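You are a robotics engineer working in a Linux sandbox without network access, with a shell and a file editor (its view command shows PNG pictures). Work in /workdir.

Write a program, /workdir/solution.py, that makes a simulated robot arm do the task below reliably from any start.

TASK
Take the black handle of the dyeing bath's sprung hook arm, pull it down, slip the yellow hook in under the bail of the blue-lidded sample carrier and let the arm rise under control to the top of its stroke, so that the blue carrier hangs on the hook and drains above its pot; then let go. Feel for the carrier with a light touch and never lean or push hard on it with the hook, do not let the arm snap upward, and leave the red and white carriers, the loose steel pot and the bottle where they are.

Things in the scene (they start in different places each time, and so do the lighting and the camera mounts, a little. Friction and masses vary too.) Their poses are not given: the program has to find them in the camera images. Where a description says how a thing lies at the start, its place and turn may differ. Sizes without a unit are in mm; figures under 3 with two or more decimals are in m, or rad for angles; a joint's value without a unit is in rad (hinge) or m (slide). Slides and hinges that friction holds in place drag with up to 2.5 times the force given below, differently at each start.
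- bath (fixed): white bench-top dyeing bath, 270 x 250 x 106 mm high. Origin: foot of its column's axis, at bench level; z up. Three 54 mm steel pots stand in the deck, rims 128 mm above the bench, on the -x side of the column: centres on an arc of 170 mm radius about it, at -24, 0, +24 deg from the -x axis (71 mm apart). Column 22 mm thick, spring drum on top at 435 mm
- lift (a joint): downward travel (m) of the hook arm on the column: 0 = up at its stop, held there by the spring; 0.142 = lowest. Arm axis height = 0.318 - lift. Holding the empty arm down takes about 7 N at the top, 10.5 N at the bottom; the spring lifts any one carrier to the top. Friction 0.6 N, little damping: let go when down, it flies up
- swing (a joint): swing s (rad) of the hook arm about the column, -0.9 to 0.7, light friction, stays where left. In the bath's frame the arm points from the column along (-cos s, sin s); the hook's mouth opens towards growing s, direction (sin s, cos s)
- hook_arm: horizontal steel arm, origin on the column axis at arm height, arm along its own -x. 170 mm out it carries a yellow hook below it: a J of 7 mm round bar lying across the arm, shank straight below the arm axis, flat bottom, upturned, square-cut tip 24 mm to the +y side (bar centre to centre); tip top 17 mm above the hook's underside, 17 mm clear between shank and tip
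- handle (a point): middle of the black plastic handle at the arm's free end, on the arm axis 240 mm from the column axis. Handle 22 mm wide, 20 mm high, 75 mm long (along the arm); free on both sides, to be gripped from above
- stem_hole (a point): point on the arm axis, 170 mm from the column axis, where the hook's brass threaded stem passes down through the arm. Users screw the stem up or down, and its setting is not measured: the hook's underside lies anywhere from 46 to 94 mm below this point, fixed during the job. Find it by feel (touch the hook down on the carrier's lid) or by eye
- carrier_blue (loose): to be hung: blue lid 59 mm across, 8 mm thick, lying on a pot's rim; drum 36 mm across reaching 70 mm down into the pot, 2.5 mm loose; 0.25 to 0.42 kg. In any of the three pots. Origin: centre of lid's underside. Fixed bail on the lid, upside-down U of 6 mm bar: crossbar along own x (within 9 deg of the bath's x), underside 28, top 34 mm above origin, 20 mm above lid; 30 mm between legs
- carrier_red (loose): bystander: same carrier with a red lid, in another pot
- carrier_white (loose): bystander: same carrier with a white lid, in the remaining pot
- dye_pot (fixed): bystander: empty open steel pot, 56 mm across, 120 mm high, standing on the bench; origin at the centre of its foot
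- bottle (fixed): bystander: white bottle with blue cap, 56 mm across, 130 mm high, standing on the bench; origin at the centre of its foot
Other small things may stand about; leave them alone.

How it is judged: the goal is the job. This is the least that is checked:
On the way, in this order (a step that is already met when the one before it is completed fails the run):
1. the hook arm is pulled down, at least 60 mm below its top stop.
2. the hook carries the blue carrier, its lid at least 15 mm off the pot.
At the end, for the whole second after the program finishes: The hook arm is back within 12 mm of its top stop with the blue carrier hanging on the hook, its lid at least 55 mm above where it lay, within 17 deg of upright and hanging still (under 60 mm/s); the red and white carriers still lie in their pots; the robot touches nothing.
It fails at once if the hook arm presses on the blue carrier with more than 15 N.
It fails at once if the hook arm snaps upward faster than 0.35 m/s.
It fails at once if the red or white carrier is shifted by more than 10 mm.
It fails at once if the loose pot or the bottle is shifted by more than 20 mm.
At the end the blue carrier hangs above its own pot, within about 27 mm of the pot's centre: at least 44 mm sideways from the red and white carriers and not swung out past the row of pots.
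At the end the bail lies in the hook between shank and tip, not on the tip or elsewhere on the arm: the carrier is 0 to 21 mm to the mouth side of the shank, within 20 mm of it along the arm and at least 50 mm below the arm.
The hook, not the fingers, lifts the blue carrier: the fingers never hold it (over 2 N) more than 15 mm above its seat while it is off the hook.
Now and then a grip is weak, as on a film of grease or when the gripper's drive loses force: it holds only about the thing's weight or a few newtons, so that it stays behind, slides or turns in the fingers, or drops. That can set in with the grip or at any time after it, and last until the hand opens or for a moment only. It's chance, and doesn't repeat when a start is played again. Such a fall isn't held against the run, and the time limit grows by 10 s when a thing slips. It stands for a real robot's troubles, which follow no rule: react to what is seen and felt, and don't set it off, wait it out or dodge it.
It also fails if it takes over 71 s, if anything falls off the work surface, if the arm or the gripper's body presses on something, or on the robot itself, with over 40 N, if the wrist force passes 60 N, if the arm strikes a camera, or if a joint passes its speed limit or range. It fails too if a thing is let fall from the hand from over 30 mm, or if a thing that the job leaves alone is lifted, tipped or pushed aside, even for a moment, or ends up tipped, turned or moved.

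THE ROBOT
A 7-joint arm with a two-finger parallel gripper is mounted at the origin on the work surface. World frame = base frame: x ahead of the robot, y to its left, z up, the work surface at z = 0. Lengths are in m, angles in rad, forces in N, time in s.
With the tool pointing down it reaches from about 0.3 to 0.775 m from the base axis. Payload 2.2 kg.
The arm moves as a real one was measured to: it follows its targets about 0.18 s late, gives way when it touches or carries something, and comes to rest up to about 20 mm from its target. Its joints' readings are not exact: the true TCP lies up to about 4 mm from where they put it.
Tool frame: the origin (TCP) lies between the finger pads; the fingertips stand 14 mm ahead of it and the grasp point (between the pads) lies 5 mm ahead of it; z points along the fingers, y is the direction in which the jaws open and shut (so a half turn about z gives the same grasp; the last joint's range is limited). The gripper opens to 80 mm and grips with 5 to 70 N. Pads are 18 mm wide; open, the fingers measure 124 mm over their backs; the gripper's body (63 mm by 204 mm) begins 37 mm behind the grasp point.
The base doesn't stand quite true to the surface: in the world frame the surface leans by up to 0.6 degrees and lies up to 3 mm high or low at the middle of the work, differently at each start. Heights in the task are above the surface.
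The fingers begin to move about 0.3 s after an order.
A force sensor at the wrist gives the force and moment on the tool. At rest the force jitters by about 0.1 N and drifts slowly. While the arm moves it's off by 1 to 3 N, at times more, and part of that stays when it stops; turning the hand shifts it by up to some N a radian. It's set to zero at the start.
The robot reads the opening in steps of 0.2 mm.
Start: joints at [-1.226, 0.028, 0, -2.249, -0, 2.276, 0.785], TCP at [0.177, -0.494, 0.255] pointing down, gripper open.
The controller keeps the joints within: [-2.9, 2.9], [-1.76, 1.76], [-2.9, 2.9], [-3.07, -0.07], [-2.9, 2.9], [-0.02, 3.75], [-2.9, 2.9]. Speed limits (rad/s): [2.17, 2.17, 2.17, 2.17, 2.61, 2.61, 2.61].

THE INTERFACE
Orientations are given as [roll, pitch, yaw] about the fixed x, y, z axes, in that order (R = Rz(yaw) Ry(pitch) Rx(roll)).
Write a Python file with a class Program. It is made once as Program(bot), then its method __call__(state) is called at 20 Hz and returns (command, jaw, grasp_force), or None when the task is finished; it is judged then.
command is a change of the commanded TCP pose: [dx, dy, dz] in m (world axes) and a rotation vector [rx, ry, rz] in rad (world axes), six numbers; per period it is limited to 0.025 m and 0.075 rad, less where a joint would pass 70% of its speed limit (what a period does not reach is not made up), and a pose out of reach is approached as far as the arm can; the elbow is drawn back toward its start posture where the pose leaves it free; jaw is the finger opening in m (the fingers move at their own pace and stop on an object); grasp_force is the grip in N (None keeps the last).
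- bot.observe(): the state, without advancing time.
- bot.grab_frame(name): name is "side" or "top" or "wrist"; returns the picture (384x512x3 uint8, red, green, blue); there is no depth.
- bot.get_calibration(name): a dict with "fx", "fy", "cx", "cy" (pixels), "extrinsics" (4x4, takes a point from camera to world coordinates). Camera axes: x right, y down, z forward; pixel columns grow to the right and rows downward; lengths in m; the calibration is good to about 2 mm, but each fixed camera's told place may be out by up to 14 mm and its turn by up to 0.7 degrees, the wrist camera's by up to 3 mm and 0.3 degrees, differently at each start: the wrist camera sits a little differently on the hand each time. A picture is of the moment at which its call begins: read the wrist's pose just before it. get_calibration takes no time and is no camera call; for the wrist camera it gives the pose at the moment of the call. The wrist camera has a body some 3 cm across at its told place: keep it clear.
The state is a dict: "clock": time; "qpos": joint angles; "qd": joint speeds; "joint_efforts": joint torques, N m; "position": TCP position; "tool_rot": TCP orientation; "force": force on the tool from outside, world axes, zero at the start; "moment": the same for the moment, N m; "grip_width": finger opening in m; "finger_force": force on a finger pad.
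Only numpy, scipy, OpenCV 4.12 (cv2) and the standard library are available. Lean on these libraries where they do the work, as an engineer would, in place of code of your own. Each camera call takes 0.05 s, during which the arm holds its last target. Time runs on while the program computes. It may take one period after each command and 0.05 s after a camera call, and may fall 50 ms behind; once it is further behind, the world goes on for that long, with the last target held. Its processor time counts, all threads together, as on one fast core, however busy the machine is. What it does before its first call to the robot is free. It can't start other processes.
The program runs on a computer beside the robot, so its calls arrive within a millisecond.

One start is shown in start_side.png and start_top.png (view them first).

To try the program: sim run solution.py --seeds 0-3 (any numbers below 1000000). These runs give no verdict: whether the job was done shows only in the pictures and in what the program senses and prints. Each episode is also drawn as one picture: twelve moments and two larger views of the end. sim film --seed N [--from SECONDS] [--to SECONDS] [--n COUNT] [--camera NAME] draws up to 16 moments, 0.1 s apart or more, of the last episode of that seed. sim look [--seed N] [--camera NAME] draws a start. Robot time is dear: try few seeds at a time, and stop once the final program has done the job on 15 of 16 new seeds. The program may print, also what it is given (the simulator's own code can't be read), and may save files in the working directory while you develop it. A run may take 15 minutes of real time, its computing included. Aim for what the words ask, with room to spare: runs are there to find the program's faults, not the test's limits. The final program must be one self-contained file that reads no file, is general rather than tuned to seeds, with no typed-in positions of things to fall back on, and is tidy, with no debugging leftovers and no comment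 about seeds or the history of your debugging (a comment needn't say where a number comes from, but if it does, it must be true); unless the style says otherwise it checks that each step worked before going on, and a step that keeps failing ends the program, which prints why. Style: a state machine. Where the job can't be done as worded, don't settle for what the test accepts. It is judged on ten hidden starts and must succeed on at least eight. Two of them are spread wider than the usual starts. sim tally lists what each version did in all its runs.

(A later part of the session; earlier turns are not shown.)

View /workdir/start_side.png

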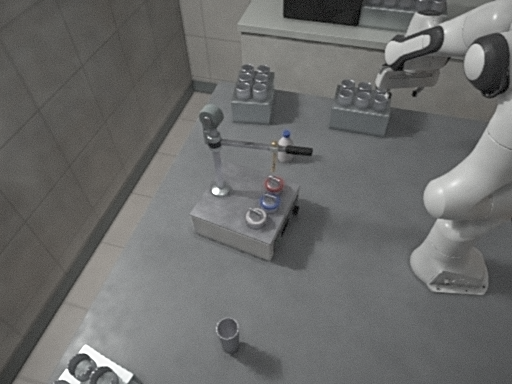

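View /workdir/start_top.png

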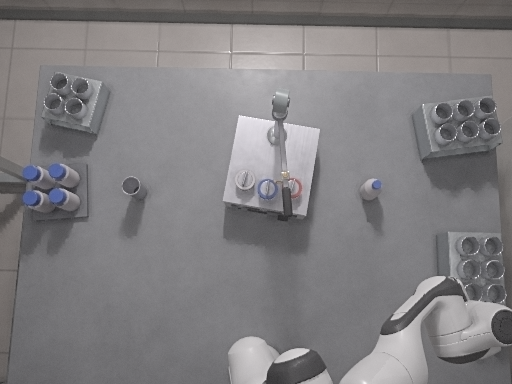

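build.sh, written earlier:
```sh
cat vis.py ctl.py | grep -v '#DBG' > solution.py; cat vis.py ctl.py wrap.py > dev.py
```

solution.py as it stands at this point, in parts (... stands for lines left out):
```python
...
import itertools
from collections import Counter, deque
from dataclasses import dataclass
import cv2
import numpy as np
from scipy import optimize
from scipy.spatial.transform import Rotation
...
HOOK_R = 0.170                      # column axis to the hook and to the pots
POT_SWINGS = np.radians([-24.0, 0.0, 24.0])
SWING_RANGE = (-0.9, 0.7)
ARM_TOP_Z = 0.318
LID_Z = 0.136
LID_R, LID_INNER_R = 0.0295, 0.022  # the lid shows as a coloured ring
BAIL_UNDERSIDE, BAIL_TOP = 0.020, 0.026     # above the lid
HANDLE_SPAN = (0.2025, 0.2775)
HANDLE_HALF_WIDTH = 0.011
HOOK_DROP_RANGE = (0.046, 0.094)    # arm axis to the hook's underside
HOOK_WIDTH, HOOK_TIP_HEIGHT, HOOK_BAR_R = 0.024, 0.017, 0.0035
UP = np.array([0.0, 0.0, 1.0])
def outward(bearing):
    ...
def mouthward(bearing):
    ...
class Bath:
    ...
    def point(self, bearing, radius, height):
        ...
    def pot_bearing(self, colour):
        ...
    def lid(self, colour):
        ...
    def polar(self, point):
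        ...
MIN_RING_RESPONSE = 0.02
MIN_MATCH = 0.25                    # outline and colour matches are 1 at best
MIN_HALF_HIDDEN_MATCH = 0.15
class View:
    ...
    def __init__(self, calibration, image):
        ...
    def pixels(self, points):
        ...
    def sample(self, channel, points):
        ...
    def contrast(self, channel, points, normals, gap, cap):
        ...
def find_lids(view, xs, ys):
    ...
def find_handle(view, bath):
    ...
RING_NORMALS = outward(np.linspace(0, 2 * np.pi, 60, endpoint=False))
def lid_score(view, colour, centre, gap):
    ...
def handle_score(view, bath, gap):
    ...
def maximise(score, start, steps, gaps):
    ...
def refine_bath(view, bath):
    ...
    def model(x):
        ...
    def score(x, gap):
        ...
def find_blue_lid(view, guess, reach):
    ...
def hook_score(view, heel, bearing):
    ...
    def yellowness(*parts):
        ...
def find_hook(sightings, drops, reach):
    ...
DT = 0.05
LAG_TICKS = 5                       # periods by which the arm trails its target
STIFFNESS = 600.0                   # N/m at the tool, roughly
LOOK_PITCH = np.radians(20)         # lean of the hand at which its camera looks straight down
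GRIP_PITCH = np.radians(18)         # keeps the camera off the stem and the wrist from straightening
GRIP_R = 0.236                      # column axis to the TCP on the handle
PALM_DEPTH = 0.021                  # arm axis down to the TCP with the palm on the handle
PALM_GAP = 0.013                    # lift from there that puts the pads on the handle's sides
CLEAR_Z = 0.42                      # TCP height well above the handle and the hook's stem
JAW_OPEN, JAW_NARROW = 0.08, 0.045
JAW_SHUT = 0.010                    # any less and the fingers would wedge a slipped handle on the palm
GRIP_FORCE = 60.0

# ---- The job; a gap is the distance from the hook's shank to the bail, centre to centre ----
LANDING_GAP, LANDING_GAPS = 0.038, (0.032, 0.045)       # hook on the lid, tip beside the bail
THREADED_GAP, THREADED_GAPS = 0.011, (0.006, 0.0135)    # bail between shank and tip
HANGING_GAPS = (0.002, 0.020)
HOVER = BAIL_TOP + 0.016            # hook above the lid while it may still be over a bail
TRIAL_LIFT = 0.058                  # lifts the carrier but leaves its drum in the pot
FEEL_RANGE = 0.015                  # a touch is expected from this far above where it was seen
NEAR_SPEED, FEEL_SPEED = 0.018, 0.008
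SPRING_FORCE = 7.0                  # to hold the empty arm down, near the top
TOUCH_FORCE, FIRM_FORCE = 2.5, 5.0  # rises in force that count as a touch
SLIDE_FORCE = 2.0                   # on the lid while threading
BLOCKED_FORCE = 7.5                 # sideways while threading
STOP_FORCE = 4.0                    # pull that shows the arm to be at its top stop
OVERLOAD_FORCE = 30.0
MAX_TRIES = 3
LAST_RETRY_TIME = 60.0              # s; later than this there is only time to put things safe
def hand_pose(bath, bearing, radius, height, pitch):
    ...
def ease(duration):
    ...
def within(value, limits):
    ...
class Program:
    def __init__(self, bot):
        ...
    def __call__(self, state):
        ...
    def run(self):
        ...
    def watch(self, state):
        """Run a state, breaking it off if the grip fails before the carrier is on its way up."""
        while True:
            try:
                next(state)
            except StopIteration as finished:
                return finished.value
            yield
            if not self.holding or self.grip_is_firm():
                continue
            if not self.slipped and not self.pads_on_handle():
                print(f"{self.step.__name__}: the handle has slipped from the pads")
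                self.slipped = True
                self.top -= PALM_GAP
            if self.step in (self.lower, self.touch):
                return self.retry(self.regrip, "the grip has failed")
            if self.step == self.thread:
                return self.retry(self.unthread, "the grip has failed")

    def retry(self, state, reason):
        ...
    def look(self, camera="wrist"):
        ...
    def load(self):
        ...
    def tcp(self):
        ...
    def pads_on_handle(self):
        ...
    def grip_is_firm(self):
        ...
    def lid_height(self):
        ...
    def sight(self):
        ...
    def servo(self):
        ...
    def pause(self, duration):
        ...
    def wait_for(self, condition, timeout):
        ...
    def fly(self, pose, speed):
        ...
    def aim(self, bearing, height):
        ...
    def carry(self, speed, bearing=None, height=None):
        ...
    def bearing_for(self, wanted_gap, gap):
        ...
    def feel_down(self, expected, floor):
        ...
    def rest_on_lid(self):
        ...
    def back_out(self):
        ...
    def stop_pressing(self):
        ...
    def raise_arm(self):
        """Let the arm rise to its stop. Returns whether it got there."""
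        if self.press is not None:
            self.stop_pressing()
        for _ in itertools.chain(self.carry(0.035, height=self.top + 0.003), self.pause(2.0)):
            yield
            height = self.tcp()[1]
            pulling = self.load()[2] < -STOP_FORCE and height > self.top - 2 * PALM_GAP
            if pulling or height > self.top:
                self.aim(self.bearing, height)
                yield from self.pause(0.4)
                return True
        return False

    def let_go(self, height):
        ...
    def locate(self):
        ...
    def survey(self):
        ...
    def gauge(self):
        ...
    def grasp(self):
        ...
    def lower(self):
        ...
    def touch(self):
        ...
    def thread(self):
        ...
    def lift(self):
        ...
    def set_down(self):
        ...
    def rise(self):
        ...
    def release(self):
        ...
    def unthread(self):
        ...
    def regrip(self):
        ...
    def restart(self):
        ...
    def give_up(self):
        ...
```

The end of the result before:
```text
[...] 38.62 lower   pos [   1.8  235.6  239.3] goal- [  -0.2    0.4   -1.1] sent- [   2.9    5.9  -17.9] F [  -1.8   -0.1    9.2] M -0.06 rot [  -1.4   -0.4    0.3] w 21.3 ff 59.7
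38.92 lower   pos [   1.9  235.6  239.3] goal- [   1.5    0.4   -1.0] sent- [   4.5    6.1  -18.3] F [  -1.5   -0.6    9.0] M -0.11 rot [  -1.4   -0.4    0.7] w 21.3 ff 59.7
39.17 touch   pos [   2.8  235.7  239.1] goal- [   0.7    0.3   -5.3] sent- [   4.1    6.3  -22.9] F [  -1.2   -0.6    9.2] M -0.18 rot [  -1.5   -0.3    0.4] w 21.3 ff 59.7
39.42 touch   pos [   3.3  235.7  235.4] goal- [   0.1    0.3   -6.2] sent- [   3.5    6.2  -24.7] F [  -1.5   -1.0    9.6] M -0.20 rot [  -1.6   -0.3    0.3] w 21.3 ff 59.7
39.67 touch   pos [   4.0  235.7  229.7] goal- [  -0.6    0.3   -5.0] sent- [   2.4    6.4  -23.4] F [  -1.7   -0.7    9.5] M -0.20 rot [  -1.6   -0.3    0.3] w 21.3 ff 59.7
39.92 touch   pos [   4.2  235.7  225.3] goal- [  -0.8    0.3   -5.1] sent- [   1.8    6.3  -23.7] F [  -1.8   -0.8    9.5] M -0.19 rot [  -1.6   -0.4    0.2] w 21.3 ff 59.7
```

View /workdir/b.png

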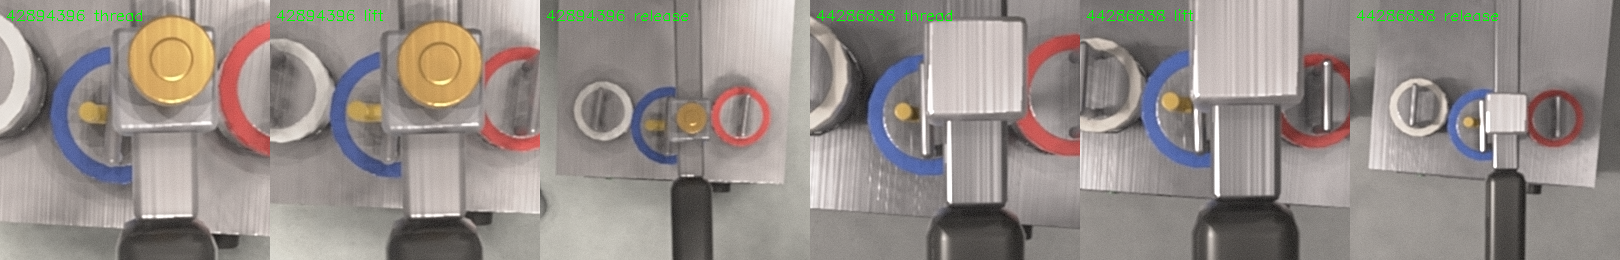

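```bash
cd /workdir; python3 - <<'E'
s=open('ctl.py').read()
def rep(a,b):
    global s
    assert a in s,a
    s=s.replace(a,b)
rep("CLEAR_Z = 0.42 ","SLIP_RUN = 0.010                    # how far a slipping handle runs before it meets the palm\nCLEAR_Z = 0.42 ")
rep("self.top -= PALM_GAP","self.top -= SLIP_RUN")
rep("self.top - 2 * PALM_GAP","self.top - 2 * SLIP_RUN")
rep('''        if self.press is not None:
            self.stop_pressing()
        for _ in itertools''','''        if self.press is not None:
            self.stop_pressing()
        for _ in itertools''')
open('ctl.py','w').write(s)
E
sh build.sh; cat solution.py; awk 'length>110' solution.py; sim film --seed 205 --from 33 --to 36 --n 8 --camera side
```

```text
"""Hang the blue sample carrier on the dyeing bath's sprung hook arm.

The top camera finds the bath roughly; the wrist camera measures the lids, the handle and
the hook. The handle is gripped deep between the pads, so that if it slips it runs only a short
way before the palm stops it; the arm is then taken back up and gripped afresh. The hook is set
down on the lid by feel, slid under the bail at a light regulated force and checked by eye
before the arm is let rise.

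Each state is a generator that yields once per control period and returns the next state.
"""
import itertools
from collections import Counter, deque
from dataclasses import dataclass

import cv2
import numpy as np
from scipy import optimize
from scipy.spatial.transform import Rotation

# ---- The bath (m, rad) ----
HOOK_R = 0.170                      # column axis to the hook and to the pots
POT_SWINGS = np.radians([-24.0, 0.0, 24.0])
SWING_RANGE = (-0.9, 0.7)
ARM_TOP_Z = 0.318
LID_Z = 0.136
LID_R, LID_INNER_R = 0.0295, 0.022  # the lid shows as a coloured ring
BAIL_UNDERSIDE, BAIL_TOP = 0.020, 0.026     # above the lid
HANDLE_SPAN = (0.2025, 0.2775)
HANDLE_HALF_WIDTH = 0.011
HOOK_DROP_RANGE = (0.046, 0.094)    # arm axis to the hook's underside
HOOK_WIDTH, HOOK_TIP_HEIGHT, HOOK_BAR_R = 0.024, 0.017, 0.0035

UP = np.array([0.0, 0.0, 1.0])


def outward(bearing):
    """Unit vector from the column along an arm at this bearing (swing minus bath yaw)."""
    return np.stack([-np.cos(bearing), np.sin(bearing), 0 * bearing], -1)


def mouthward(bearing):
    """Unit vector across the arm, the way the hook's mouth opens."""
    return np.stack([np.sin(bearing), np.cos(bearing), 0 * bearing], -1)


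@dataclass
class Bath:
    foot: np.ndarray    # the column's foot in the world
    yaw: float
    lids: tuple         # lid colours in order of growing swing
    bearing: float = 0.0

    def point(self, bearing, radius, height):
        return self.foot + radius * outward(bearing) + height * UP

    def pot_bearing(self, colour):
        return POT_SWINGS[self.lids.index(colour)] - self.yaw

    def lid(self, colour):
        return self.point(self.pot_bearing(colour), HOOK_R, LID_Z)

    def polar(self, point):
        """Bearing, radius and height of a world point."""
        x, y, z = point - self.foot
        return np.arctan2(y, -x), np.hypot(x, y), z


# ---- Vision ----
MIN_RING_RESPONSE = 0.02
MIN_MATCH = 0.25                    # outline and colour matches are 1 at best
MIN_HALF_HIDDEN_MATCH = 0.15


class View:
    """A calibrated picture, whose colour channels are sampled at world points."""

    def __init__(self, calibration, image):
        pose = np.asarray(calibration["extrinsics"])
        self.axes, self.eye = pose[:3, :3], pose[:3, 3]
        self.focal = np.array([calibration["fx"], calibration["fy"]])
        self.centre = np.array([calibration["cx"], calibration["cy"]])
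        r, g, b = cv2.split(image.astype(np.float32))
        level = (r + g + b) / 3 + 20
        self.channels = {
            "blue": (b - np.maximum(r, g)) / level,
            "red": (r - np.maximum(g, b)) / level,
            "yellow": np.minimum(g - b, r - b) / level,
            "white": 0.5 * np.log(np.minimum(r, g) + 20),
            "black": -np.log(cv2.max(cv2.max(r, g), b) + 10),
        }

    def pixels(self, points):
        local = (points - self.eye) @ self.axes
        return local[..., :2] / local[..., 2:] * self.focal + self.centre

    def sample(self, channel, points):
        """Channel values at the points; NaN outside the picture."""
        uv = self.pixels(points).astype(np.float32)
        values = cv2.remap(self.channels[channel], uv.reshape(-1, uv.shape[-2], 2), None,
                           cv2.INTER_LINEAR, borderValue=np.nan)
        return values.reshape(uv.shape[:-1])

    def contrast(self, channel, points, normals, gap, cap):
        """Drop of a channel across outline points, along their outward normals."""
        inner = self.sample(channel, points - gap * normals)
        outer = self.sample(channel, points + gap * normals)
        return np.tanh(np.nan_to_num(inner - outer) / cap)


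def find_lids(view, xs, ys):
    """Search a grid for the arc of three coloured rings. Returns the best bath for each order of
    the colours in which the red and blue rings both show, likeliest first."""
    step = xs[1] - xs[0]
    grid = np.stack(np.meshgrid(xs, ys, [LID_Z], indexing="ij"), -1)[:, :, 0]
    n = int(0.04 / step)
    radius = np.hypot(*np.mgrid[-n:n + 1, -n:n + 1]) * step
    rings = {}
    for colour, cap in (("blue", 0.2), ("red", 0.2), ("white", 0.1)):
        plan = view.sample(colour, grid)
        plan = np.nan_to_num(plan, nan=np.nanmedian(plan))
        inside, ring, outside = (
            cv2.filter2D(plan, -1, band / band.sum())
            for band in ((radius >= lo) & (radius < hi)
                         for lo, hi in ((0.008, 0.018), (0.022, 0.029), (0.032, 0.038))))
        response = np.clip(ring - np.maximum(inside, outside), 0, None)
        rings[colour] = cap * np.tanh(response / cap)

    best = {}
    for yaw in np.radians(np.arange(-40, 41, 2)):
        shifts = HOOK_R * (outward(-yaw) - outward(POT_SWINGS - yaw))[:, :2] / step
        moved = {(colour, k): np.roll(ring, tuple(np.rint(shift).astype(int)), (0, 1))
                 for colour, ring in rings.items() for k, shift in enumerate(shifts)}
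        for order in itertools.permutations(rings):
            parts = {colour: moved[colour, k] for k, colour in enumerate(order)}
            _, score, _, (j, i) = cv2.minMaxLoc(sum(parts.values()))
            shows = min(parts["red"][i, j], parts["blue"][i, j]) > MIN_RING_RESPONSE
            if shows and score > best.get(order, (0.0,))[0]:
                foot = grid[i, j] - LID_Z * UP - HOOK_R * outward(-yaw)
                best[order] = score, Bath(foot, yaw, order)
    return [bath for _, bath in sorted(best.values(), key=lambda entry: -entry[0])]


def find_handle(view, bath):
    """Bearing at which the handle's strip is darkest against both its sides."""
    bearings = np.arange(SWING_RANGE[0] - 0.2, SWING_RANGE[1] + 0.2, 0.01) - bath.yaw
    radii = np.linspace(HANDLE_SPAN[0] + 0.012, HANDLE_SPAN[1] - 0.012, 14)
    axis = bath.foot + ARM_TOP_Z * UP + outward(bearings)[:, None] * radii[:, None]
    side = mouthward(bearings)[:, None]
    core = np.mean([view.sample("black", axis + o * side) for o in (-0.007, 0.0, 0.007)], 0)
    darkness = np.minimum(*(np.median(np.nan_to_num(core - view.sample("black", axis + o * side)), 1)
                            for o in (-0.021, 0.021)))
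    return bearings[darkness.argmax()]


RING_NORMALS = outward(np.linspace(0, 2 * np.pi, 60, endpoint=False))


def lid_score(view, colour, centre, gap):
    """How well a lid's ring, its top at this centre, matches the picture (1 at best)."""
    centre = centre[..., None, :]
    outer = view.contrast(colour, centre + LID_R * RING_NORMALS, RING_NORMALS, gap, 0.25)
    inner = view.contrast(colour, centre + LID_INNER_R * RING_NORMALS, -RING_NORMALS, gap, 0.25)
    return (outer + inner).mean(-1) / 2


def handle_score(view, bath, gap):
    """How well the handle's outline, at the top of the stroke, matches the picture."""
    out, side = outward(bath.bearing), mouthward(bath.bearing)
    along = np.linspace(HANDLE_SPAN[0] + 0.005, HANDLE_SPAN[1] - 0.005, 16)[:, None] * out
    across = np.linspace(-0.006, 0.006, 5)[:, None] * side
    points = bath.foot + ARM_TOP_Z * UP + np.vstack([
        along + HANDLE_HALF_WIDTH * side, along - HANDLE_HALF_WIDTH * side,
        across + HANDLE_SPAN[0] * out, across + HANDLE_SPAN[1] * out])
    normals = np.repeat([side, -side, -out, out], [16, 16, 5, 5], 0)
    facing = np.einsum("ij,ij->i", view.eye - points, normals) > 0
    points[:, 2] += np.where(facing, -0.003, 0.003)   # the silhouette of its rounded edges
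    return view.contrast("black", points, normals, gap, 0.8).mean()


def maximise(score, start, steps, gaps):
    """Climb score(x, gap) from coarse edges to fine ones; steps give the scale of x per gap."""
    x = np.asarray(start, float)
    for gap in gaps:
        scale = np.asarray(steps) * gap
        simplex = np.vstack([np.zeros(len(x)), np.eye(len(x))])
        fit = optimize.minimize(lambda u: -score(x + u * scale, gap), simplex[0], method="Nelder-Mead",
                                options=dict(initial_simplex=simplex, xatol=0.1, fatol=0.01, maxfev=200))
        x = x + fit.x * scale
    return x, -fit.fun


def refine_bath(view, bath):
    """Fit the lids and the raised handle to a picture. Returns the bath and the match."""
    def model(x):
        middle, yaw, bearing = np.r_[x[:2], 0.0], x[2], x[3]
        return Bath(middle - HOOK_R * outward(-yaw), yaw, bath.lids, bearing)

    def score(x, gap):
        b = model(x)
        return handle_score(view, b, gap) + sum(lid_score(view, c, b.lid(c), gap) for c in b.lids)

    start = [*bath.point(-bath.yaw, HOOK_R, 0.0)[:2], bath.yaw, find_handle(view, bath)]
    x, match = maximise(score, start, [1, 1, 6, 4], (0.005, 0.0025, 0.0012))
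    return model(x), match / 4


def find_blue_lid(view, guess, reach):
    """Centre of the blue lid near a guess, at the guess's height, and the match."""
    offsets = np.arange(-reach, reach + 1e-6, 0.002)
    centres = guess + np.stack(np.meshgrid(offsets, offsets, [0.0]), -1).reshape(-1, 3)
    start = centres[lid_score(view, "blue", centres, 0.003).argmax()]
    xy, match = maximise(lambda x, gap: lid_score(view, "blue", np.r_[x, guess[2]], gap),
                         start[:2], [1, 1], (0.002, 0.001))
    return np.r_[xy, guess[2]], match


def hook_score(view, heel, bearing):
    """How well the hook's bottom and tip match the picture, for each heel (the point where the
    shank's axis meets the underside)."""
    out, side = outward(bearing), mouthward(bearing)
    bottom = np.linspace(0.012, HOOK_WIDTH - 0.002, 5)[:, None] * side + HOOK_BAR_R * UP
    tip = HOOK_WIDTH * side + np.linspace(0.006, HOOK_TIP_HEIGHT, 5)[:, None] * UP
    clear = HOOK_BAR_R + 0.002

    def yellowness(*parts):
        values = view.sample("yellow", heel[..., None, :] + np.vstack(parts))
        return np.tanh(np.nan_to_num(values).clip(0) / 0.4).mean(-1)

    body = yellowness(bottom - 0.002 * out, bottom + 0.002 * out, tip - 0.002 * side, tip + 0.002 * side)
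    # Unlike the stem's brass knob, the hook has background on three sides.
    return body - np.max([yellowness(bottom[:3] + clear * out, tip[0] + clear * out),
                          yellowness(bottom[:3] - clear * out, tip[-1] - clear * out),
                          yellowness(tip + clear * side)], 0)


def find_hook(sightings, drops, reach):
    """Search for the hook's heel in (view, stem hole, bearing) sightings. Returns its offset
    (outward, mouthward, down) from the stem hole and the match."""
    sideways = np.arange(-reach, reach + 1e-6, 0.0005)
    offsets = np.stack(np.meshgrid(sideways, sideways, drops), -1).reshape(-1, 3)
    score = np.mean([hook_score(view, stem + offsets @ [outward(b), mouthward(b), -UP], b)
                     for view, stem, b in sightings], 0)
    return offsets[score.argmax()], score.max()


# ---- The robot and its grip ----
DT = 0.05
LAG_TICKS = 5                       # periods by which the arm trails its target
STIFFNESS = 600.0                   # N/m at the tool, roughly
LOOK_PITCH = np.radians(20)         # lean of the hand at which its camera looks straight down
GRIP_PITCH = np.radians(18)         # keeps the camera off the stem and the wrist from straightening
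GRIP_R = 0.236                      # column axis to the TCP on the handle
PALM_DEPTH = 0.021                  # arm axis down to the TCP with the palm on the handle
PALM_GAP = 0.013                    # lift from there that puts the pads on the handle's sides
SLIP_RUN = 0.010                    # how far a slipping handle runs before it meets the palm
CLEAR_Z = 0.42                      # TCP height well above the handle and the hook's stem
JAW_OPEN, JAW_NARROW = 0.08, 0.045
JAW_SHUT = 0.010                    # any less and the fingers would wedge a slipped handle on the palm
GRIP_FORCE = 60.0

# ---- The job; a gap is the distance from the hook's shank to the bail, centre to centre ----
LANDING_GAP, LANDING_GAPS = 0.038, (0.032, 0.045)       # hook on the lid, tip beside the bail
THREADED_GAP, THREADED_GAPS = 0.011, (0.006, 0.0135)    # bail between shank and tip
HANGING_GAPS = (0.002, 0.020)
HOVER = BAIL_TOP + 0.016            # hook above the lid while it may still be over a bail
TRIAL_LIFT = 0.058                  # lifts the carrier but leaves its drum in the pot
FEEL_RANGE = 0.015                  # a touch is expected from this far above where it was seen
NEAR_SPEED, FEEL_SPEED = 0.018, 0.008
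SPRING_FORCE = 7.0                  # to hold the empty arm down, near the top
TOUCH_FORCE, FIRM_FORCE = 2.5, 5.0  # rises in force that count as a touch
SLIDE_FORCE = 2.0                   # on the lid while threading
BLOCKED_FORCE = 7.5                 # sideways while threading
STOP_FORCE = 4.0                    # pull that shows the arm to be at its top stop
OVERLOAD_FORCE = 30.0
MAX_TRIES = 3
LAST_RETRY_TIME = 60.0              # s; later than this there is only time to put things safe


def hand_pose(bath, bearing, radius, height, pitch):
    """Tool pose with the jaws across the hook arm and the camera on the column's side."""
    rotation = Rotation.from_euler("xyz", [np.pi, -pitch, -bearing])
    return bath.point(bearing, radius, height), rotation


def ease(duration):
    """Fractions of a smooth move, one per period, ending at 1."""
    u = np.linspace(0, 1, round(duration / DT) + 1)[1:]
    return u * u * (3 - 2 * u)


def within(value, limits):
    return value is not None and limits[0] <= value <= limits[1]


class Program:
    def __init__(self, bot):
        self.bot = bot
        self.machine = self.run()
        self.step = self.locate
        self.failures = Counter()
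        self.forces = deque(maxlen=6)
        self.force_zero = np.zeros(3)
        self.goal = self.sent = None            # wanted and commanded tool poses
        self.trail = deque(maxlen=LAG_TICKS)    # recent goal positions
        self.trim = np.zeros(3)                 # offset that makes up for load and friction
        self.jaw = JAW_OPEN
        self.holding = False
        self.slipped = False                    # the handle has left the pads and lies on the palm
        self.press = None                       # vertical load to hold, in place of a height
        self.bath = None
        self.bearing = self.height = None       # the goal, in the bath's polar frame
        self.top = None                         # TCP height with the arm at its top stop
        self.drop = None                        # arm axis to the hook's underside

    def __call__(self, state):
        self.state = state
        self.position = np.array(state["position"])
< truncated lines 318-398 >
...ard(bearing) + (2 * HOOK_BAR_R - BAIL_UNDERSIDE) * UP
            hung_lid, hung_match = find_blue_lid(view, on_hook, 0.016)
            if hung_match > match:
                lid, match, hanging = hung_lid, hung_match, True
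        if min(hook_match, match) < MIN_HALF_HIDDEN_MATCH:
            return None, False
        return HOOK_R * (self.bath.polar(lid)[0] - self.bath.polar(heel)[0]), hanging

    # ---- Motion ----

    def servo(self):
        """Command that takes the soft arm to the goal. With the handle in hand it yields along
        the hook arm, and vertically it holds a force while the hook slides on the lid."""
        position, rotation = self.goal
        miss = np.clip(self.trail[0] - self.position, -0.005, 0.005)
        self.trail.append(position)
        give = np.zeros(3)
        if self.holding:
            excess = self.load() - (self.press or 0.0) * UP
            for axis in [outward(self.tcp()[0])] + ([] if self.press is None else [UP]):
                miss -= axis * (miss @ axis)
                give += axis * np.clip(excess @ axis / STIFFNESS, -0.008, 0.008)
        self.trim = np.clip(self.trim + 0.08 * (miss + give), -0.03, 0.03)
        target = position + self.trim + 0.4 * miss + 0.15 * give, rotation
        command = np.r_[target[0] - self.sent[0], (target[1] * self.sent[1].inv()).as_rotvec()]
        self.sent = target
        return command

    def pause(self, duration):
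        for _ in range(round(duration / DT)):
            yield

    def wait_for(self, condition, timeout):
        for _ in range(round(timeout / DT)):
            if condition():
                return True
            yield
        return False

    def fly(self, pose, speed):
        """Move the empty hand straight to a pose."""
        (p0, r0), (p1, r1) = self.goal, pose
        turn = (r1 * r0.inv()).as_rotvec()
        for u in ease(0.2 + max(np.linalg.norm(p1 - p0) / speed, np.linalg.norm(turn) / 0.8)):
            self.goal = p0 + u * (p1 - p0), Rotation.from_rotvec(u * turn) * r0
            yield

    def aim(self, bearing, height):
        self.bearing, self.height = bearing, height
        self.goal = hand_pose(self.bath, bearing, GRIP_R, height, GRIP_PITCH)

    def carry(self, speed, bearing=None, height=None):
        """Move the way the handle can: about the column and along it. Stops short on overload."""
        b0, h0 = self.bearing, self.height
        db = 0.0 if bearing is None else bearing - b0
        dh = 0.0 if height is None else height - h0
        for u in ease(0.2 + np.hypot(db * GRIP_R, dh) / speed):
            self.aim(b0 + u * db, h0 + u * dh)
            yield
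            if dh <= 0 and np.linalg.norm(self.load()) > OVERLOAD_FORCE:
                return

    def bearing_for(self, wanted_gap, gap):
        return self.tcp()[0] + (gap - wanted_gap) / HOOK_R

    def feel_down(self, expected, floor):
        """Sink until something is felt, slowly from a little above the expected height. Returns
        the vertical load just before the touch, or None if there was none above the floor."""
        loads, heights = [self.load()[2]] * 5, [self.tcp()[1]] * 5
        while heights[-1] > floor and self.height > floor - 0.01:
            near = self.height < expected + FEEL_RANGE
            self.aim(self.bearing, self.height - (FEEL_SPEED if near else NEAR_SPEED) * DT)
            yield
            loads.append(self.load()[2])
            heights.append(self.tcp()[1])
            before = np.median(loads[-36:-4])
            stalled = heights[-4] - heights[-1] < 0.6 * FEEL_SPEED * 3 * DT
            if loads[-1] - before > (TOUCH_FORCE if stalled and near else FIRM_FORCE):
                return before
        return None

    def rest_on_lid(self):
        """Feel for the lid and hold a light force on it. Returns whether the hook came to rest
        at a depth that the stem allows."""
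        shortest, longest = HOOK_DROP_RANGE[0] - 0.006, HOOK_DROP_RANGE[1] + 0.006
        expected = self.lid_height()
        before = yield from self.feel_down(expected, expected + shortest - self.drop)
        if before is None:
            return False
        self.press = before + SLIDE_FORCE
        for _ in range(8):
            height = self.tcp()[1]
            yield from self.pause(0.5)
            if abs(self.tcp()[1] - height) < 0.0007:
                drop = self.drop + self.tcp()[1] - expected
                if within(drop, (shortest, longest)):
                    return True
                break
        self.stop_pressing()
        return False

    def back_out(self):
        """Slide the hook back over the lid until it is well clear of the bail."""
        yield from self.carry(0.02, bearing=self.bath.pot_bearing("blue") - LANDING_GAPS[1] / HOOK_R)
        yield from self.pause(0.4)
        self.stop_pressing()

    def stop_pressing(self):
        """Go back from holding a force to holding the present height, without a jolt."""
        height = self.tcp()[1]
        self.trim[2] += self.height - height
        self.aim(self.bearing, height)
        self.trail.extend([self.goal[0]] * LAG_TICKS)
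        self.press = None

    def raise_arm(self):
        """Let the arm rise to its stop. Returns whether it got there."""
        if self.press is not None:
            self.stop_pressing()
        for _ in itertools.chain(self.carry(0.035, height=self.top + 0.003), self.pause(2.0)):
            yield
            height = self.tcp()[1]
            pulling = self.load()[2] < -STOP_FORCE and height > self.top - 2 * SLIP_RUN
            if pulling or height > self.top:
                self.aim(self.bearing, height)
                yield from self.pause(0.4)
                return True
        return False

    def let_go(self, height):
        self.holding = self.slipped = False
        self.jaw = JAW_NARROW
        yield from self.pause(0.8)
        yield from self.carry(0.08, height=height)

    # ---- States ----

    def locate(self):
        """Find the row of pots roughly, with the top camera."""
        yield
        baths = find_lids(self.look("top"), np.arange(0.25, 0.8, 0.003), np.arange(-0.45, 0.45, 0.003))
        if not baths:
            return self.retry(self.locate, "no row of carriers in the top picture")
        self.bath = baths[0]
        yield from self.fly((np.r_[self.goal[0][:2], CLEAR_Z], self.goal[1]), 0.25)
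        return self.survey

    def survey(self):
        """From high above, settle the order of the lids and find the handle."""
        yield from self.fly(hand_pose(self.bath, -self.bath.yaw, 0.24, 0.54, LOOK_PITCH), 0.35)
        yield from self.pause(0.5)
        view = self.look()
        x, y, _ = self.bath.point(-self.bath.yaw, HOOK_R, 0.0)
        baths = find_lids(view, x + np.arange(-0.16, 0.16, 0.002), y + np.arange(-0.22, 0.22, 0.002))
        if not baths:
            return self.retry(self.locate, "no row of carriers below the wrist camera")
        self.bath, match = max((refine_bath(view, bath) for bath in baths[:2]), key=lambda fit: fit[1])
        if match < MIN_MATCH:
            return self.retry(self.survey, "the lids and the handle do not fit the bath")
        return self.gauge

    def gauge(self):
        """Two closer looks along the arm: they refine the bath and show how low the hook hangs."""
        sightings = []
        for radius, height in ((0.31, 0.46), (0.23, CLEAR_Z)):
            position, rotation = hand_pose(self.bath, self.bath.bearing, radius, height, LOOK_PITCH)
            yield from self.fly((position + 0.008 * mouthward(self.bath.bearing), rotation), 0.15)
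            yield from self.pause(0.6)
            view = self.look()
            bath, match = refine_bath(view, self.bath)
            if match < MIN_MATCH:
                return self.retry(self.survey, "the close view does not fit the bath")
            self.bath = bath
            sightings.append((view, bath.point(bath.bearing, HOOK_R, ARM_TOP_Z), bath.bearing))
        (_, _, self.drop), match = find_hook(sightings, np.linspace(*HOOK_DROP_RANGE, 49), 0.003)
        if match < MIN_HALF_HIDDEN_MATCH:
            return self.retry(self.survey, "the hook is not seen below the arm")
        self.jaw = JAW_NARROW
        self.bearing, self.height = bath.bearing, ARM_TOP_Z + 0.04
        yield from self.fly(hand_pose(bath, self.bearing, GRIP_R, self.height, GRIP_PITCH), 0.1)
        return self.grasp

    def grasp(self):
        """Straddle the handle, find its height with the palm, back off and grip it."""
        expected = ARM_TOP_Z - PALM_DEPTH
        yield from self.carry(0.05, height=expected + 0.02)
        yield from self.pause(0.2)
        self.force_zero = np.mean(self.forces, 0)
        touched = (yield from self.feel_down(expected, expected - FEEL_RANGE)) is not None
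        if not touched or self.tcp()[1] > expected + FEEL_RANGE:
            yield from self.let_go(CLEAR_Z)
            return self.retry(self.survey, "the handle was not felt where it was seen")
        self.top = self.tcp()[1] + PALM_GAP
        self.aim(self.bearing, self.tcp()[1])
        yield from self.carry(0.03, height=self.top)
        yield from self.pause(0.6)
        self.jaw = JAW_SHUT
        yield from self.pause(0.9)
        self.top = self.tcp()[1]
        if not self.grip_is_firm():
            yield from self.let_go(self.top + 0.02)
            return self.retry(self.grasp, "no firm grip on the handle")
        self.holding = True
        self.aim(self.bearing, self.top - 0.002)
        self.trim[2] = -SPRING_FORCE / STIFFNESS
        return self.lower

    def lower(self):
        """Swing the hook beside the blue bail, pull it down to just above and aim it by eye."""
        hover = self.lid_height() + HOVER
        if self.height < hover:
            yield from self.carry(0.04, height=hover)
            yield from self.pause(0.4)
        yield from self.carry(0.06, bearing=self.bath.pot_bearing("blue") - LANDING_GAP / HOOK_R)
        yield from self.carry(0.05, height=hover)
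        yield from self.pause(0.5)
        arrived = yield from self.wait_for(lambda: abs(self.tcp()[1] - hover) < 0.005, 3.0)
        gap, _ = self.sight()
        if gap is None or not arrived:
            return self.retry(self.restart, "the hook has not come down beside the blue lid")
        yield from self.carry(0.03, bearing=self.bearing_for(LANDING_GAP, gap))
        return self.touch

    def touch(self):
        """Set the hook down on the lid and keep it there with a light force."""
        if not (yield from self.rest_on_lid()):
            return self.retry(self.lower, "the lid was not felt")
        gap, _ = self.sight()
        if not within(gap, LANDING_GAPS):
            self.stop_pressing()
            return self.retry(self.lower, "the hook did not land beside the bail")
        self.drop += self.tcp()[1] - self.lid_height()
        return self.thread

    def thread(self):
        """Slide the hook over the lid until the bail is seen between shank and tip."""
        side = mouthward(self.bearing)
        free = self.load() @ side
        self.trim[2] += 0.003       # the arm sags as sliding frees the friction in its joints
        gap, _ = self.sight()
        for _ in range(MAX_TRIES):
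            if gap is None:
                break
            blocked = False
            for _ in itertools.chain(self.carry(0.012, bearing=self.bearing_for(THREADED_GAP, gap)),
                                     self.pause(0.5)):
                yield
                blocked = free - self.load() @ side > BLOCKED_FORCE
                if blocked:
                    self.aim(self.tcp()[0], self.height)
                    break
            gap, _ = self.sight()
            if within(gap, THREADED_GAPS):
                self.stop_pressing()
                return self.lift
            if blocked:
                break
        yield from self.back_out()
        return self.retry(self.lower, "the hook did not get under the bail")

    def lift(self):
        """Let the arm rise a little and see that the carrier comes along, seated in the hook."""
        yield from self.carry(0.03, height=self.lid_height() + TRIAL_LIFT)
        yield from self.pause(0.4)
        gap, hanging = self.sight()
        if hanging and within(gap, HANGING_GAPS):
            return self.rise
        if hanging or gap is None:
            return self.retry(self.set_down, "the bail is not seen to lie in the hook")
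        return self.retry(self.lower, "the carrier stayed in its pot")

    def set_down(self):
        """Put the carrier back on its pot, so as to thread it afresh."""
        yield from self.carry(0.02, height=self.lid_height() + 0.008)
        yield from self.pause(0.6)
        if not (yield from self.rest_on_lid()):
            return self.retry(self.lift, "the hook did not get back onto the lid")
        return self.thread

    def rise(self):
        """Let the arm and the carrier rise to the top of the stroke."""
        if not (yield from self.raise_arm()):
            return self.retry(self.rise, "the arm has not reached its top stop")
        return self.release

    def release(self):
        """Let go, withdraw and confirm that the carrier hangs."""
        yield from self.let_go(CLEAR_Z)
        yield from self.pause(0.6)
        gap, hanging = self.sight()
        if hanging and within(gap, HANGING_GAPS):
            print("The blue carrier hangs on the hook.")
            return None
        if gap is not None and not hanging:
            return self.retry(self.survey, "the carrier is back in its pot")
        return self.retry(self.release, "the carrier is not seen to hang in the hook")

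    def unthread(self):
        """The grip failed with the hook near the bail: sink back onto the lid and draw it out."""
        self.aim(self.tcp()[0], self.height)
        yield from self.pause(0.3)
        yield from self.wait_for(lambda: self.tcp()[1] < self.lid_height() + 0.005
                                 and self.load()[2] > self.press - 0.5, 5.0)
        yield from self.back_out()
        return self.regrip

    def regrip(self):
        """Take the arm back to its stop, where it is safe to open the hand, and grip afresh."""
        if not (yield from self.raise_arm()):
            return self.retry(self.regrip, "the arm has not reached its top stop")
        yield from self.let_go(self.top + 0.02)
        return self.grasp

    def restart(self):
        """Put the arm back at its stop and measure everything again."""
        if not (yield from self.raise_arm()):
            return self.retry(self.restart, "the arm has not reached its top stop")
        yield from self.let_go(CLEAR_Z)
        return self.survey

    def give_up(self):
        """End safely: the handle is let go only with the arm at its stop."""
        if self.holding and (yield from self.raise_arm()):
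            yield from self.let_go(CLEAR_Z)
        return None
picture: /workdir/pics/part_0_205.png
```

```bash
cd /workdir; python3 - <<'E'
import re
s=open('vis.py').read()
s=re.sub(r'\bgaps\b','spreads',s); s=re.sub(r'\bgap\b','spread',s)
s=s.replace('"""Drop of a channel across outline points, along their outward normals."""','"""Drop of a channel across outline points, sampled `spread` to either side of them."""')
s=s.replace("from coarse edges to fine ones; steps give the scale of x per spread.","from coarse edges to fine; steps scale x to the spread.")
s=s.replace("""way before the palm stops it; the arm is then taken back up and gripped afresh. The hook is set
down on the lid by feel, slid under the bail at a light regulated force and checked by eye
before the arm is let rise.""","""way before the palm stops it; the arm is then taken back up and, unless the carrier is already
on the hook, gripped afresh. The hook is set down on the lid by feel, slid under the bail at a
light regulated force and checked by eye before the arm is let rise.""")
open('vis.py','w').write(s)
s=open('ctl.py').read()
s=s.replace("# any less and the fingers would wedge a slipped handle on the palm","# too wide for the fingers to wedge a slipped handle on the palm")
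s=s.replace("# how far a slipping","# about how far a slipping")
s=s.replace("        self.failures = Counter()\n","        self.failures = Counter()\n        self.state = self.position = None       # the latest readings\n")
open('ctl.py','w').write(s)
E
sh build.sh; grep -n "print\|DBG" solution.py; awk 'length>110' solution.py; sim run solution.py --seeds 300-303
```

View /workdir/pics/part_0_205.png

```text
344:                print(f"{self.step.__name__}: the handle has slipped from the pads")
357:            print(f"{name}: {reason}; trying again")
359:        print(f"Giving up, {name} failed: {reason}")
690:            print("The blue carrier hangs on the hook.")
seed 300: ran (36.51 s, 0.31 s of it while the program computed)
  peaks (forces smoothed over 0.04 s; joint_speed as a share of its limit): {'wrist_N': 17.53, 'joint_speed': 0.36}
  printed:
    The blue carrier hangs on the hook.
seed 301: ran (38.48 s, 0.23 s of it while the program computed)
  peaks (forces smoothed over 0.04 s; joint_speed as a share of its limit): {'wrist_N': 15.18, 'joint_speed': 0.31}
  printed:
    The blue carrier hangs on the hook.
seed 302: ran (36.23 s, 0.53 s of it while the program computed)
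  peaks (forces smoothed over 0.04 s; joint_speed as a share of its limit): {'wrist_N': 13.63, 'joint_speed': 0.44}
  printed:
    The blue carrier hangs on the hook.
seed 303: ran (40.88 s, 0.53 s of it while the program computed)
  peaks (forces smoothed over 0.04 s; joint_speed as a share of its limit): {'wrist_N': 16.62, 'joint_speed': 0.41}
  printed:
    The blue carrier hangs on the hook.
seed 300 drawn, picture: /workdir/pics/film_41_300.png
seed 301 drawn, picture: /workdir/pics/film_41_301.png
seed 302 drawn, picture: /workdir/pics/film_41_302.png
seed 303 drawn, picture: /workdir/pics/film_41_303.png
4 run
```

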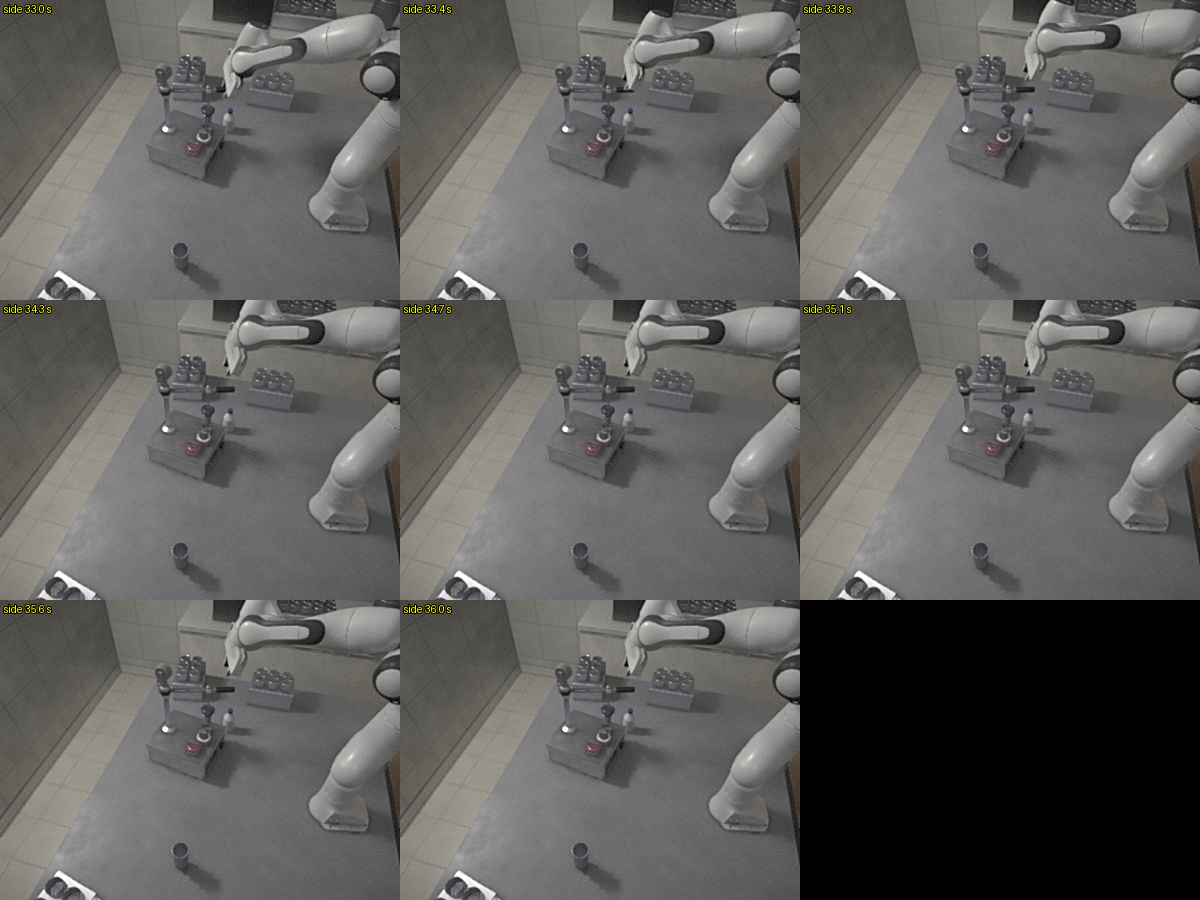

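```bash
cd /workdir; wc -l solution.py; f=$(sim film --seed 300 --from 35.4 --to 36.5 --n 12 --camera wrist | awk '{print $2}'); cp $f b.png; python3 - <<'E'
import cv2,numpy as np
im=cv2.imread('/workdir/b.png').astype(int); print(im.shape)
h,w=300,400
for i in range(im.shape[0]//h):
  for j in range(im.shape[1]//w):
    t=im[i*h:(i+1)*h,j*w:(j+1)*w][20:200,100:320]; b=np.clip(t[...,0]-t[...,1:].max(2)-15,0,None)
    if b.sum(): y,x=np.mgrid[:180,:220]; print('%.2f %.2f'%((b*x).sum()/b.sum(),(b*y).sum()/b.sum()),end=' | ')
E
```

View /workdir/pics/film_41_300.png

```text
723 solution.py
(675, 1200, 3)
37.82 68.13 | 137.87 68.25 | 40.13 10.23 | 140.13 10.23 |
```

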